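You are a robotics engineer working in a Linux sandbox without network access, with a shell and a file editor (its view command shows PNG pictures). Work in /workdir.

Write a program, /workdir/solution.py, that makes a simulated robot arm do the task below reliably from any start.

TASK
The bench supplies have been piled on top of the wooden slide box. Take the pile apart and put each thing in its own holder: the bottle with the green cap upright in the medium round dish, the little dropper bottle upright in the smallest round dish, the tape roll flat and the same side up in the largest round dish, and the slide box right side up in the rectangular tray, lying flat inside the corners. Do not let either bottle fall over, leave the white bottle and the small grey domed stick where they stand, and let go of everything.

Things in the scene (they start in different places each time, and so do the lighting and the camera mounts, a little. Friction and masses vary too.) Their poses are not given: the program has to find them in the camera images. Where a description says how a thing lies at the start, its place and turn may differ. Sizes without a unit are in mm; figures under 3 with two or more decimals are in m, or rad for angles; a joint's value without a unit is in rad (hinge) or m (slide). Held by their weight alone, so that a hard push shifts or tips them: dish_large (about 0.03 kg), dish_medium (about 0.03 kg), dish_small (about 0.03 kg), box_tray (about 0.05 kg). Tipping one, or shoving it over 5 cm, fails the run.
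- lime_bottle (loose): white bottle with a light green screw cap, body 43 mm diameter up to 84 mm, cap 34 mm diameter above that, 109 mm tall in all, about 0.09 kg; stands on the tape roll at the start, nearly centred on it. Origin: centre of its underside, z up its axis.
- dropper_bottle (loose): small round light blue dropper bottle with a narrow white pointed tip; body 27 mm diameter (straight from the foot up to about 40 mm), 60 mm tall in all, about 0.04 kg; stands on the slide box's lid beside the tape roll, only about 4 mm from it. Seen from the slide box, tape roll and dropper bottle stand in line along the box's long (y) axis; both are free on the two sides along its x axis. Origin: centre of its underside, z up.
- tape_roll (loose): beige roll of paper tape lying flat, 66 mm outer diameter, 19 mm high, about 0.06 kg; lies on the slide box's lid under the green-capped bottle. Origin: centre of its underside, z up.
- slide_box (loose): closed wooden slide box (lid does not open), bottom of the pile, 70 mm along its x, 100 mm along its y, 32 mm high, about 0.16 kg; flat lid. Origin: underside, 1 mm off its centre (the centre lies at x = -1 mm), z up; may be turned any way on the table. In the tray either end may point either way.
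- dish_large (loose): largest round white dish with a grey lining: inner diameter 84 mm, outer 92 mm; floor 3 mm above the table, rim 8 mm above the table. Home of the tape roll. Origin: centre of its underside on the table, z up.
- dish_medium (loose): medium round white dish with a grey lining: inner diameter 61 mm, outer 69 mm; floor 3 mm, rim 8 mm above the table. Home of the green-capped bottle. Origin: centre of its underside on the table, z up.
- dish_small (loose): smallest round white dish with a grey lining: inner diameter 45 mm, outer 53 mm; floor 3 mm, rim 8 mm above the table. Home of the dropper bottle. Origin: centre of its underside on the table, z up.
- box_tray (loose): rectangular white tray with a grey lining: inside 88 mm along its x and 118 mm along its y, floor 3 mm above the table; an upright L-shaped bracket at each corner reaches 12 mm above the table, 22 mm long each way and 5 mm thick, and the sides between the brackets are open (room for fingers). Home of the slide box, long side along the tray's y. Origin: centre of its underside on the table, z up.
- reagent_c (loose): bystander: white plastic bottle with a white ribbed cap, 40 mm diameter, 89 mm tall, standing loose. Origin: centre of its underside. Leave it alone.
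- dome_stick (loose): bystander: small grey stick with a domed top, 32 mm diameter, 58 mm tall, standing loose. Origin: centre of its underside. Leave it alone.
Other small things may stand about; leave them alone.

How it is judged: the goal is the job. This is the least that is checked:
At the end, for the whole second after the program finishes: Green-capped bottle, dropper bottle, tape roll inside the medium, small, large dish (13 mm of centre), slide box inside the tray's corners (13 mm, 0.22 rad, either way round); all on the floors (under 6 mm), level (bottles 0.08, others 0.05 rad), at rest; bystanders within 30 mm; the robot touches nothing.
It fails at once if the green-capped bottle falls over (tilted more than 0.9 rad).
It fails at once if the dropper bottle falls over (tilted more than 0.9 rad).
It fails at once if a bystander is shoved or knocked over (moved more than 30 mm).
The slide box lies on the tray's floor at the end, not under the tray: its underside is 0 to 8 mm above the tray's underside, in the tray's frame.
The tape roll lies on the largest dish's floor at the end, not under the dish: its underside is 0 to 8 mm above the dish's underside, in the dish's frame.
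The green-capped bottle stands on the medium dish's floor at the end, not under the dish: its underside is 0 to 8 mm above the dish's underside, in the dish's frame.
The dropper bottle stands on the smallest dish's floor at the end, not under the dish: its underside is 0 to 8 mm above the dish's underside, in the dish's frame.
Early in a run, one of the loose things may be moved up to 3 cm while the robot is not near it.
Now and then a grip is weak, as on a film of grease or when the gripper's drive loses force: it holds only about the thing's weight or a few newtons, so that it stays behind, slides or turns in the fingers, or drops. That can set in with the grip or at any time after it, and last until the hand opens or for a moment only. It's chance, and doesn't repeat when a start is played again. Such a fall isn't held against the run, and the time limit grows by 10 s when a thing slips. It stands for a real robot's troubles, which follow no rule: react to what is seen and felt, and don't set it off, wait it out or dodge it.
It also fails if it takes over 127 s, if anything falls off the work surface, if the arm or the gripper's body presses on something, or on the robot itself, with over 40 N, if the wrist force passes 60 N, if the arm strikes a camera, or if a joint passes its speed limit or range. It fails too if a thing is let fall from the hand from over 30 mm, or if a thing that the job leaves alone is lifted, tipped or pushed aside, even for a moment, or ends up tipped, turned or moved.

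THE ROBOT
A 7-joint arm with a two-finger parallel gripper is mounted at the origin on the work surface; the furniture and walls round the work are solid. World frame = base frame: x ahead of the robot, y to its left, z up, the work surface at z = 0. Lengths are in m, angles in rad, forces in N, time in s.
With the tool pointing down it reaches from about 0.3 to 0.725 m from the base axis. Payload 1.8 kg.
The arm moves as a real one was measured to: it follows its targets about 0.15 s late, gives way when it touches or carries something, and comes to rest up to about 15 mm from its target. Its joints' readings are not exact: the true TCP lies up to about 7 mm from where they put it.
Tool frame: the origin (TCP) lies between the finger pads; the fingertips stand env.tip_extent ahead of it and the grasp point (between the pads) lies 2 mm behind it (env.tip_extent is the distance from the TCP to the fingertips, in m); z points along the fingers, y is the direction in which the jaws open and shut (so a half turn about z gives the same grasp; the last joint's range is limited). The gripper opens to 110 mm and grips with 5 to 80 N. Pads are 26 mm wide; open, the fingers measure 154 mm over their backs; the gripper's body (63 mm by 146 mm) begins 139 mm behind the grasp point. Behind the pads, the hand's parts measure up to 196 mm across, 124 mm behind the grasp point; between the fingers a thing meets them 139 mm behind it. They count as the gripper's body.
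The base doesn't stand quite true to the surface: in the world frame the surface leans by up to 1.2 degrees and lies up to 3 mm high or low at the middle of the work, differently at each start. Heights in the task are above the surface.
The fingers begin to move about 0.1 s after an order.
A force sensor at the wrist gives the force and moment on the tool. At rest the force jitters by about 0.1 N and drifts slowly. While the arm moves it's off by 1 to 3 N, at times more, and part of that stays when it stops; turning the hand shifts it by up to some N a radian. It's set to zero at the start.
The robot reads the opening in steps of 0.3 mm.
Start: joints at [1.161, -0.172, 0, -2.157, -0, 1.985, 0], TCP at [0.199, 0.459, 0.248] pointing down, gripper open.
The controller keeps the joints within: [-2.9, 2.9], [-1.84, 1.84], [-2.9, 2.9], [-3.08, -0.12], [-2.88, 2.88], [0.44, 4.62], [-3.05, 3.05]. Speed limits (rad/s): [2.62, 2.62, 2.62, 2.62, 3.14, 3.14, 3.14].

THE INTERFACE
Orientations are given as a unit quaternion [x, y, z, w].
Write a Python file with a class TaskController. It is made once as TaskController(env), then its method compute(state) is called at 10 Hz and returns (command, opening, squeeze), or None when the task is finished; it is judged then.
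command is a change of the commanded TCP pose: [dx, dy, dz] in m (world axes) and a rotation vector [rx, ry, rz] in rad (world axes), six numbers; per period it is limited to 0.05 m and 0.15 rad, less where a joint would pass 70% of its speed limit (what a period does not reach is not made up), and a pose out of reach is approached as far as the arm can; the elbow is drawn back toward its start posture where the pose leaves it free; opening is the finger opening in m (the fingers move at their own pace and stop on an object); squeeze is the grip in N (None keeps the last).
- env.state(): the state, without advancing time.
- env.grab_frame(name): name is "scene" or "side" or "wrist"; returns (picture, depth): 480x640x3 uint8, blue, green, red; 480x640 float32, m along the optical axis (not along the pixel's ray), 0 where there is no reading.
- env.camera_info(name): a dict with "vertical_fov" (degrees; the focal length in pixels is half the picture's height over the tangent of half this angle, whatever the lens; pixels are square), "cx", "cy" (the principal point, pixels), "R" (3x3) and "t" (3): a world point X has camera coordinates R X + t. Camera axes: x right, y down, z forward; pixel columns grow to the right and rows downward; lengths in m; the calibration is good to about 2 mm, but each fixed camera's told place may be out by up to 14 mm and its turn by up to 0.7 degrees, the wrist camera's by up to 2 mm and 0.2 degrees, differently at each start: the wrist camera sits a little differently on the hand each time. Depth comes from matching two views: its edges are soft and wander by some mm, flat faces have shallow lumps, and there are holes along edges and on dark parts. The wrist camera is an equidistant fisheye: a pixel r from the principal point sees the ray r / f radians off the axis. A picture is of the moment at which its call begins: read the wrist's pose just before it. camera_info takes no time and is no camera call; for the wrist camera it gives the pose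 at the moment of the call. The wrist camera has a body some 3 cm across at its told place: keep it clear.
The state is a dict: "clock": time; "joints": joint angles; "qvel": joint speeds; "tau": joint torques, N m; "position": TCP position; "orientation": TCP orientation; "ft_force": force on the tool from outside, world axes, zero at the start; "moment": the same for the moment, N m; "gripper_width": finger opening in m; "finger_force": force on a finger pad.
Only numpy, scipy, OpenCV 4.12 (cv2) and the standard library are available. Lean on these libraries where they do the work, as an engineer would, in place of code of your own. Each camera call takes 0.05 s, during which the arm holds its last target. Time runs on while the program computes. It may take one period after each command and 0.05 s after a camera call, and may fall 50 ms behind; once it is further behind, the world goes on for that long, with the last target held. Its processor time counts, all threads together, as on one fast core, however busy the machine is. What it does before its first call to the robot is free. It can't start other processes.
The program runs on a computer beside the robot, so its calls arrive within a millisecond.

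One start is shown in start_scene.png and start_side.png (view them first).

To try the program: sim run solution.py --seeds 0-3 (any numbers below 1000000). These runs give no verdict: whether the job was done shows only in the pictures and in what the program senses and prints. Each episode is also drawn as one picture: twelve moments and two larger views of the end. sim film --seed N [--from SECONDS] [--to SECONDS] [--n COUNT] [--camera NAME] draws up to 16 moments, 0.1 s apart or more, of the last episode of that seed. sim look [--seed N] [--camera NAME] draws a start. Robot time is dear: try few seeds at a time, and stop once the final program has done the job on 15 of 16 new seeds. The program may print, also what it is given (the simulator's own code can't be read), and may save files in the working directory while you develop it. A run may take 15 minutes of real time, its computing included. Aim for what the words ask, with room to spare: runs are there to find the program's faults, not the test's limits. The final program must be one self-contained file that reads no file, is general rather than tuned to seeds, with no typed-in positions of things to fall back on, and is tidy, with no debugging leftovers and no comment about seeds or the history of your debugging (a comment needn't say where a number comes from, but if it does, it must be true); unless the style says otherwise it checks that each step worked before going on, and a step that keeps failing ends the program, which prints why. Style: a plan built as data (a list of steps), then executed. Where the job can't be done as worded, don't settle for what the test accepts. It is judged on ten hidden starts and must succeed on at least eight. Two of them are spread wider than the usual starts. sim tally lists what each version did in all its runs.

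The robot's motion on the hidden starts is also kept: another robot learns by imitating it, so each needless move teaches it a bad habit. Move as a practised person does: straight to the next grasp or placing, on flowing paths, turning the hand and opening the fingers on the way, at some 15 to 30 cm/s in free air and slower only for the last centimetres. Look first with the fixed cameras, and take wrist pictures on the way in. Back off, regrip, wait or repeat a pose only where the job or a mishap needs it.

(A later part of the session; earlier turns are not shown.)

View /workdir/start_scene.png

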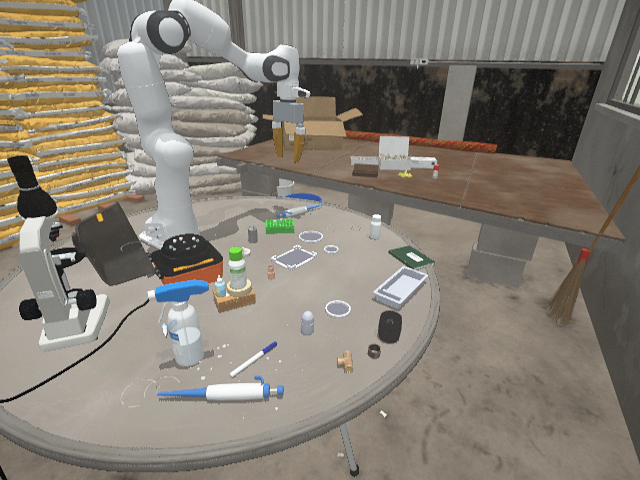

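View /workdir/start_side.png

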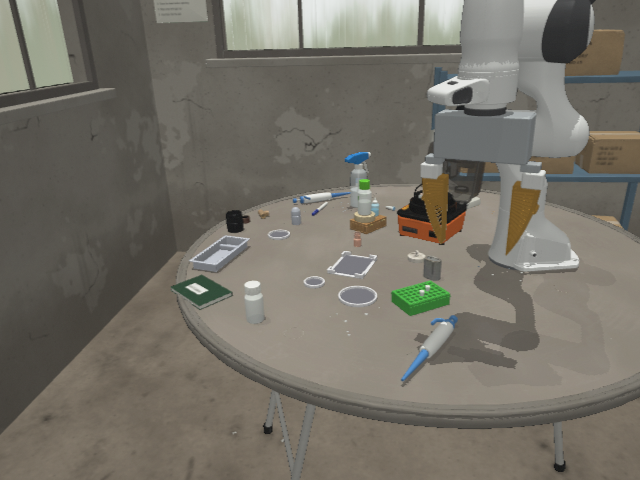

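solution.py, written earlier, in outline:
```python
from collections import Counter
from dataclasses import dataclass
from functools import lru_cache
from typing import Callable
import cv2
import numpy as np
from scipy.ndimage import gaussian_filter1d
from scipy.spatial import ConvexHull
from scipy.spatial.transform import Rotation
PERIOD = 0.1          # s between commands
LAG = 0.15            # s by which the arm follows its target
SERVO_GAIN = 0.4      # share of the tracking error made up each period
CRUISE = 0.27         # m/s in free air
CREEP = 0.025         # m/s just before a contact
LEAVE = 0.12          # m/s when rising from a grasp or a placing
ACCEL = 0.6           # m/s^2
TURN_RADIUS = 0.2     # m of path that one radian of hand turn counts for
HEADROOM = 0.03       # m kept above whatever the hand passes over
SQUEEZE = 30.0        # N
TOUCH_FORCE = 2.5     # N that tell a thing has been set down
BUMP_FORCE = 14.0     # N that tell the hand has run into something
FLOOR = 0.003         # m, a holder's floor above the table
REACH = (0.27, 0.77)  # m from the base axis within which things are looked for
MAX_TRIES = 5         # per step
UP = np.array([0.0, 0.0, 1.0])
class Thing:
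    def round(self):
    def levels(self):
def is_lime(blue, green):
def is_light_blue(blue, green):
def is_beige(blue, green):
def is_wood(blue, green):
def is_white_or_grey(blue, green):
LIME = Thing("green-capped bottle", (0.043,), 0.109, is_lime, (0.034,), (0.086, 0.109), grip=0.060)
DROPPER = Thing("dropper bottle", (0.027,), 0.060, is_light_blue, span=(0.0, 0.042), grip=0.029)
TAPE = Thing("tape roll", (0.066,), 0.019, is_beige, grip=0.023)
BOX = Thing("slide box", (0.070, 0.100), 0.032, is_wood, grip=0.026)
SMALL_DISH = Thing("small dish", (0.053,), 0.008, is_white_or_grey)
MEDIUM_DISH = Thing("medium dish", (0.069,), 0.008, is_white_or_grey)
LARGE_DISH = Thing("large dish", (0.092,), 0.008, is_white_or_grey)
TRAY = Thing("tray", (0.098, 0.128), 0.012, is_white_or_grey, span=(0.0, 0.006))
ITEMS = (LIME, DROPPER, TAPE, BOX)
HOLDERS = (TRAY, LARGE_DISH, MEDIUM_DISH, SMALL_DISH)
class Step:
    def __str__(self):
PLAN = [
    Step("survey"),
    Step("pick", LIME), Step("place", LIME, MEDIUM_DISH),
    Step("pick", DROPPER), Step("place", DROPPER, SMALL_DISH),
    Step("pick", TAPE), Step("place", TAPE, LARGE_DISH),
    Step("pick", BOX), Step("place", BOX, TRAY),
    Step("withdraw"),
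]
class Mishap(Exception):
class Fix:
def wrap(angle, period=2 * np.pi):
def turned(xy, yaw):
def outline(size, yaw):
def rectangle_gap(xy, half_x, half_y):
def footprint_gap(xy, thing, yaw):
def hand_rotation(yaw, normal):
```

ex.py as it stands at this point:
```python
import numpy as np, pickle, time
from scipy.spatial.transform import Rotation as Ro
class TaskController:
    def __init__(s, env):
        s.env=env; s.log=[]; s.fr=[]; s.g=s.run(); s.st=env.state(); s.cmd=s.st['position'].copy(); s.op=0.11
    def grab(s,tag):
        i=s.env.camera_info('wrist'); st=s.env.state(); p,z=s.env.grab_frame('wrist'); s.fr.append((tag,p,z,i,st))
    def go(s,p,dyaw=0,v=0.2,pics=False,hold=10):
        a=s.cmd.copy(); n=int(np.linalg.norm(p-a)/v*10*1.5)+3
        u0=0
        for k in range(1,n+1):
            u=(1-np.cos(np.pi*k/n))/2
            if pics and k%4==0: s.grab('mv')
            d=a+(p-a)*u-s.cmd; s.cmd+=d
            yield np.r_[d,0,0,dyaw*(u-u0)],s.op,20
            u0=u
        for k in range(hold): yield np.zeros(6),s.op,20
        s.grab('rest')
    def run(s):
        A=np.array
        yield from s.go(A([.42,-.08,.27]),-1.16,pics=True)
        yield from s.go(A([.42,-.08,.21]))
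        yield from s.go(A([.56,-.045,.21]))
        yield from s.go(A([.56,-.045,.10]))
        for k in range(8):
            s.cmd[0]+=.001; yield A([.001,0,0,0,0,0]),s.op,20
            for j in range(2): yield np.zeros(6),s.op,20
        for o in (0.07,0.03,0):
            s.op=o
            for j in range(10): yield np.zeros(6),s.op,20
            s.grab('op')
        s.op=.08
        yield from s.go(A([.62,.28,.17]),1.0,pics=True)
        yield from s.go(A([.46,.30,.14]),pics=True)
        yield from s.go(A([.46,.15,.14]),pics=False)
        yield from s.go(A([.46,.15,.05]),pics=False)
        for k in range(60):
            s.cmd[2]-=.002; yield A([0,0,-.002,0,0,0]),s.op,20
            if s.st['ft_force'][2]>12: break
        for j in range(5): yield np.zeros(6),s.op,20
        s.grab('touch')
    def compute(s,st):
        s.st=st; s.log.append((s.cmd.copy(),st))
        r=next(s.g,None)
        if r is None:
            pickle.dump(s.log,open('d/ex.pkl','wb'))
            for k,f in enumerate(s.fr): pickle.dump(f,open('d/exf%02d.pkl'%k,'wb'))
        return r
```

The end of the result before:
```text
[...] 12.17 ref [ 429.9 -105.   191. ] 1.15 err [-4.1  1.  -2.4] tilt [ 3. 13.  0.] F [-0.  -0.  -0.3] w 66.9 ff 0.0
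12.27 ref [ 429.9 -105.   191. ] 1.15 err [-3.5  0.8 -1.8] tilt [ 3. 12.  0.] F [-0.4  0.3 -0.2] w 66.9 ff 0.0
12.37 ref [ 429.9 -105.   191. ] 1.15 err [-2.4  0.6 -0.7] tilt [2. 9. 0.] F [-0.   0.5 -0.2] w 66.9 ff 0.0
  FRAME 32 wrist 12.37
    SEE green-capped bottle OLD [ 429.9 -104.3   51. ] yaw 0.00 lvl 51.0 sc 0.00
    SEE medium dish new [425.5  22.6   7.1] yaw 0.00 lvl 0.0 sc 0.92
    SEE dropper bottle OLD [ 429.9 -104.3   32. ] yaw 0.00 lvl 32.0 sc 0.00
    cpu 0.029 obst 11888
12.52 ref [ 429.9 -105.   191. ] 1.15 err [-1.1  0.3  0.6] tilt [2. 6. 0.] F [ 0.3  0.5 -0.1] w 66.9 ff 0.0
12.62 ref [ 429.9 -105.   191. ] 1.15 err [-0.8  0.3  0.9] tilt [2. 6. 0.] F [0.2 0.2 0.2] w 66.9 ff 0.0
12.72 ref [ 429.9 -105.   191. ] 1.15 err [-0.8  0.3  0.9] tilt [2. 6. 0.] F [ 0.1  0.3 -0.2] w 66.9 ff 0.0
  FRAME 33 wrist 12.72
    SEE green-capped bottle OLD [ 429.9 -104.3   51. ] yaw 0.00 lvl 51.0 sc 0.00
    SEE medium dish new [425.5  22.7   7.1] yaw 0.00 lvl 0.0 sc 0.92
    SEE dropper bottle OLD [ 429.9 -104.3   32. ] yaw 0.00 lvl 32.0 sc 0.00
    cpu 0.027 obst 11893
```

```bash
cd /workdir; cat > fr.py <<'E'
import pickle,numpy as np,cv2,sys,glob
import solution as S
np.set_printoptions(precision=1,suppress=True,linewidth=200)
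def load(d,k):
    a=pickle.load(open(glob.glob('log/%s*'%d)[0]+'/f%03d.pkl'%k,'rb')); v=S.View(*a); v.pic=a[0]; v.state=a[3]; return v
def show(vs,fn=None,cols=3):
    I=[fn(v) if fn else v.pic for v in vs]
    while len(I)%cols: I.append(I[0]*0)
    cv2.imwrite('a.png',np.vstack([np.hstack(I[i:i+cols]) for i in range(0,len(I),cols)]))
if __name__=='__main__': show([load(sys.argv[1],int(k)) for k in sys.argv[2:]])
E
python3 - <<'E'
from fr import *
v=load('2e',5)
s=v.spot(S.LIME,np.array([.43,-.104]),.1);print(s)
m=S.is_lime(v.blue,v.green);print(m.sum(),(m&v.hand).sum(),np.percentile(v.blue[m],[5,50,95])*100,np.percentile(v.green[m],[5,50,95])*100)
e=v._evidence(S.LIME,s[1]);print(v._scan(S.LIME,e,s[0].astype(float),s[1],[0.],.02,.001))
v.e=cv2.cvtColor(((e+1)*127).astype('u1'),cv2.COLOR_GRAY2BGR)
cv2.imwrite('a.png',np.hstack([v.pic,v.e]))
E
```

View /workdir/a.png

```text
(array([ 0.4, -0.1], dtype=float32), np.float32(0.050657183))
1595 0 [-51.2 -44.7 -29.8] [58.1 65.1 70.3]
(0.5143092274665833, np.float32(0.9880451), array([ 0.4, -0.1]), 0.0)
```

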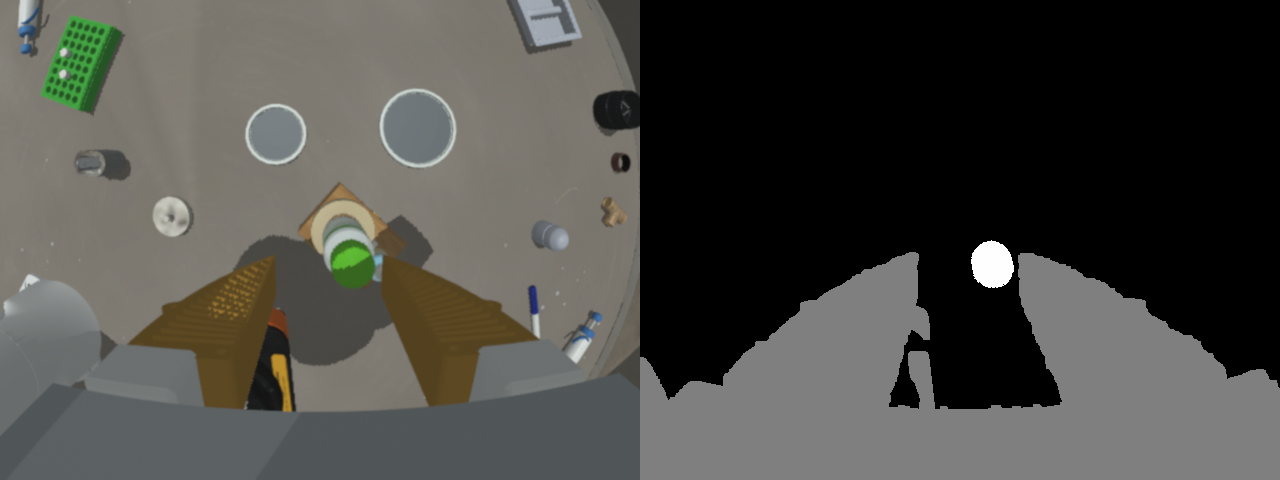

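```bash
cd /workdir; python3 - <<'E'
from fr import *
import dataclasses as dc
F=[pickle.load(open('d/exf%02d.pkl'%k,'rb')) for k in (9,11,12,13,25)]
V=[S.View(f[1],f[2],f[3],f[4],True) for f in F]+[load('2e',k) for k in (3,5)]
def t(th,xy,lv,**k):
    th=dc.replace(th,**k);o=[]
    for v in V:
        s=v.spot(th,np.array(xy),.1) if th.grip else (np.array(xy),0)
        if not s: o.append('-');continue
        e=v._evidence(th,lv);r=v._scan(th,e,s[0].astype(float),lv,[0.] if th.round else np.radians(np.arange(0,180,2)),.025,.001)
        o.append('%.2f/%.2f %s %.0f'%(r[0],r[1],r[2]*1e3,s[1]*1e3))
    print(th.name[:6],k,*o,sep=' | ')
for d in (.027,.029,.031,.033):
  for lo in (.086,.092): t(S.LIME,[.43,-.1],.051,mark=(d,),span=(lo,.109))
for d in (.024,.026,.028):
  for sp in ((0,.04),(.02,.04),(.03,.042)): t(S.DROPPER,[.43,-.15],.032,mark=(d,),span=sp)
for d in (.062,.064,.066): t(S.TAPE,[.43,-.1],.032,mark=(d,))
for d in ((.066,.098),(.068,.1),(.07,.1)): t(S.BOX,[.43,-.1],.0,mark=d)
for d in ((.096,.126),(.098,.128)): t(S.TRAY,[.64,.31],.0,mark=d)
for d in (.067,.069): t(S.MEDIUM_DISH,[.425,.02],.0,mark=(d,))
E
```

```text
green- | {'mark': (0.027,), 'span': (0.086, 0.109)} | 0.66/1.00 [ 427.2 -104.6] 51 | 0.70/1.00 [ 427.5 -105.4] 51 | 0.63/1.00 [ 426.5 -105.8] 51 | 0.38/0.48 [ 433.3 -105.4] 47 | - | - | 0.65/1.00 [ 426.9 -105.3] 51
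green- | {'mark': (0.027,), 'span': (0.092, 0.109)} | 0.60/1.00 [ 428.2 -102.6] 51 | 0.64/1.00 [ 427.5 -105.4] 51 | 0.58/1.00 [ 428.5 -104.8] 51 | 0.40/0.50 [ 436.3 -104.4] 47 | - | - | 0.61/1.00 [ 427.9 -104.3] 51
green- | {'mark': (0.029,), 'span': (0.086, 0.109)} | 0.85/1.00 [ 427.2 -104.6] 51 | 0.86/1.00 [ 427.5 -106.4] 51 | 0.84/1.00 [ 427.5 -105.8] 51 | 0.39/0.46 [ 432.3 -105.4] 47 | - | - | 0.85/1.00 [ 426.9 -106.3] 51
green- | {'mark': (0.029,), 'span': (0.092, 0.109)} | 0.82/1.00 [ 427.2 -104.6] 51 | 0.84/1.00 [ 427.5 -105.4] 51 | 0.79/1.00 [ 427.5 -105.8] 51 | 0.42/0.49 [ 435.3 -104.4] 47 | - | - | 0.80/1.00 [ 427.9 -105.3] 51
green- | {'mark': (0.031,), 'span': (0.086, 0.109)} | 0.82/1.00 [ 427.2 -105.6] 51 | 0.81/1.00 [ 426.5 -106.4] 51 | 0.86/1.00 [ 427.5 -105.8] 51 | 0.37/0.44 [ 430.3 -105.4] 47 | - | - | 0.84/1.00 [ 426.9 -105.3] 51
green- | {'mark': (0.031,), 'span': (0.092, 0.109)} | 0.87/1.00 [ 427.2 -104.6] 51 | 0.84/1.00 [ 427.5 -105.4] 51 | 0.89/1.00 [ 427.5 -105.8] 51 | 0.40/0.48 [ 434.3 -104.4] 47 | - | - | 0.85/0.99 [ 426.9 -105.3] 51
green- | {'mark': (0.033,), 'span': (0.086, 0.109)} | 0.62/1.00 [ 427.2 -104.6] 51 | 0.59/1.00 [ 426.5 -106.4] 51 | 0.67/1.00 [ 427.5 -105.8] 51 | 0.34/0.43 [ 429.3 -106.4] 47 | - | - | 0.62/0.99 [ 425.9 -105.3] 51
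green- | {'mark': (0.033,), 'span': (0.092, 0.109)} | 0.68/1.00 [ 427.2 -104.6] 51 | 0.63/1.00 [ 427.5 -105.4] 51 | 0.72/1.00 [ 427.5 -105.8] 51 | 0.35/0.44 [ 432.3 -104.4] 47 | - | - | 0.64/0.99 [ 425.9 -105.3] 51
droppe | {'mark': (0.024,), 'span': (0, 0.04)} | 0.32/0.61 [ 442.3 -149.5] 32 | 0.64/0.93 [ 441.2 -151.5] 32 | 0.58/0.98 [ 441.3 -152.2] 33 | 0.49/0.88 [ 442.5 -151.6] 31 | - | - | 0.15/0.20 [ 439.7 -114.1] 43
droppe | {'mark': (0.024,), 'span': (0.02, 0.04)} | 0.44/0.70 [ 442.3 -150.5] 32 | 0.70/0.89 [ 442.2 -150.5] 32 | 0.72/0.93 [ 442.3 -150.2] 33 | 0.51/0.92 [ 439.5 -152.6] 31 | - | - | 0.12/0.18 [ 440.7 -119.1] 43
droppe | {'mark': (0.024,), 'span': (0.03, 0.042)} | 0.46/0.63 [ 442.3 -147.5] 30 | 0.73/0.89 [ 443.2 -148.5] 30 | 0.76/0.93 [ 443.3 -149.2] 31 | 0.50/0.86 [ 444.5 -149.6] 29 | - | - | 0.12/0.17 [ 440.7 -119.1] 41
droppe | {'mark': (0.026,), 'span': (0, 0.04)} | 0.29/0.56 [ 442.3 -147.5] 32 | 0.55/0.99 [ 440.2 -153.5] 32 | 0.50/1.00 [ 439.3 -154.2] 33 | 0.43/0.92 [ 441.5 -151.6] 31 | - | - | 0.15/0.24 [ 439.7 -114.1] 43
droppe | {'mark': (0.026,), 'span': (0.02, 0.04)} | 0.34/0.65 [ 441.3 -149.5] 32 | 0.65/0.93 [ 442.2 -150.5] 32 | 0.63/0.96 [ 442.3 -150.2] 33 | 0.42/0.94 [ 439.5 -153.6] 31 | - | - | 0.11/0.17 [ 439.7 -119.1] 43
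droppe | {'mark': (0.026,), 'span': (0.03, 0.042)} | 0.40/0.64 [ 441.3 -147.5] 30 | 0.66/0.95 [ 442.2 -149.5] 30 | 0.66/0.95 [ 443.3 -149.2] 31 | 0.44/0.89 [ 443.5 -150.6] 29 | - | - | 0.11/0.16 [ 439.7 -119.1] 41
droppe | {'mark': (0.028,), 'span': (0, 0.04)} | 0.26/0.55 [ 441.3 -146.5] 32 | 0.44/1.00 [ 439.2 -154.5] 32 | 0.44/1.00 [ 439.3 -155.2] 33 | 0.33/0.94 [ 441.5 -150.6] 31 | - | - | 0.15/0.24 [ 438.7 -114.1] 43
droppe | {'mark': (0.028,), 'span': (0.02, 0.04)} | 0.28/0.56 [ 441.3 -146.5] 32 | 0.49/0.98 [ 441.2 -151.5] 32 | 0.47/1.00 [ 441.3 -152.2] 33 | 0.34/0.95 [ 440.5 -154.6] 31 | - | - | 0.11/0.16 [ 438.7 -119.1] 43
droppe | {'mark': (0.028,), 'span': (0.03, 0.042)} | 0.31/0.60 [ 440.3 -146.5] 30 | 0.46/0.99 [ 442.2 -150.5] 30 | 0.47/1.00 [ 442.3 -151.2] 31 | 0.39/0.91 [ 444.5 -152.6] 29 | - | - | 0.11/0.16 [ 438.7 -119.1] 41
tape r | {'mark': (0.062,)} | 0.48/0.63 [430.3 -97.9] 33 | 0.49/0.62 [431.6 -99.8] 33 | 0.49/0.62 [ 431.6 -100. ] 33 | 0.50/0.69 [433.6 -99.9] 33 | - | - | 0.49/0.64 [430.2 -99.6] 33
tape r | {'mark': (0.064,)} | 0.54/0.64 [430.3 -98.9] 33 | 0.54/0.62 [ 430.6 -100.8] 33 | 0.53/0.64 [ 430.6 -100. ] 33 | 0.57/0.70 [ 432.6 -100.9] 33 | - | - | 0.55/0.65 [ 430.2 -100.6] 33
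tape r | {'mark': (0.066,)} | 0.55/0.65 [429.3 -99.9] 33 | 0.51/0.63 [ 429.6 -100.8] 33 | 0.52/0.64 [ 429.6 -101. ] 33 | 0.56/0.70 [ 431.6 -100.9] 33 | - | - | 0.55/0.65 [ 429.2 -101.6] 33
slide  | {'mark': (0.066, 0.098)} | 0.34/0.57 [ 438.  -117.1] 1 | 0.32/0.63 [ 438.4 -114.9] 1 | 0.31/0.62 [ 438.6 -114.2] 1 | 0.27/0.54 [ 441.6 -114.8] 1 | - | - | 0.19/0.54 [ 440.4 -118.2] 1
slide  | {'mark': (0.068, 0.1)} | 0.30/0.60 [ 438.  -118.1] 1 | 0.29/0.66 [ 438.4 -114.9] 1 | 0.30/0.64 [ 438.6 -115.2] 1 | 0.21/0.56 [ 441.6 -114.8] 1 | - | - | 0.20/0.59 [ 440.4 -117.2] 1
slide  | {'mark': (0.07, 0.1)} | 0.25/0.63 [ 438.  -117.1] 1 | 0.28/0.67 [ 438.4 -114.9] 1 | 0.29/0.64 [ 438.6 -129.2] 1 | 0.20/0.56 [ 441.6 -114.8] 1 | - | - | 0.19/0.61 [ 440.4 -117.2] 1
tray | {'mark': (0.096, 0.126)} | 0.61/0.76 [643. 303.] 0 | 0.77/1.00 [644. 302.] 0 | 0.73/0.91 [644. 302.] 0 | 0.76/1.00 [645. 302.] 0 | 0.88/0.99 [647. 306.] 0 | 0.13/0.17 [616. 287.] 0 | -1.00/0.00 [640. 310.] 0
tray | {'mark': (0.098, 0.128)} | 0.59/0.75 [644. 303.] 0 | 0.76/1.00 [644. 303.] 0 | 0.67/0.90 [644. 303.] 0 | 0.74/1.00 [645. 303.] 0 | 0.87/0.99 [647. 305.] 0 | 0.13/0.17 [616. 288.] 0 | -1.00/0.00 [640. 310.] 0
medium | {'mark': (0.067,)} | 0.90/1.00 [426.  24.] 0 | 0.90/1.00 [426.  24.] 0 | 0.92/1.00 [426.  23.] 0 | 0.85/0.93 [427.  23.] 0 | -1.00/0.00 [425.  20.] 0 | 0.90/0.99 [425.  26.] 0 | 0.90/1.00 [425.  23.] 0
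medium | {'mark': (0.069,)} | 0.92/1.00 [426.  24.] 0 | 0.90/1.00 [426.  24.] 0 | 0.90/1.00 [426.  23.] 0 | 0.79/0.91 [427.  23.] 0 | -1.00/0.00 [425.  20.] 0 | 0.88/0.98 [425.  26.] 0 | 0.93/1.00 [425.  23.] 0
```

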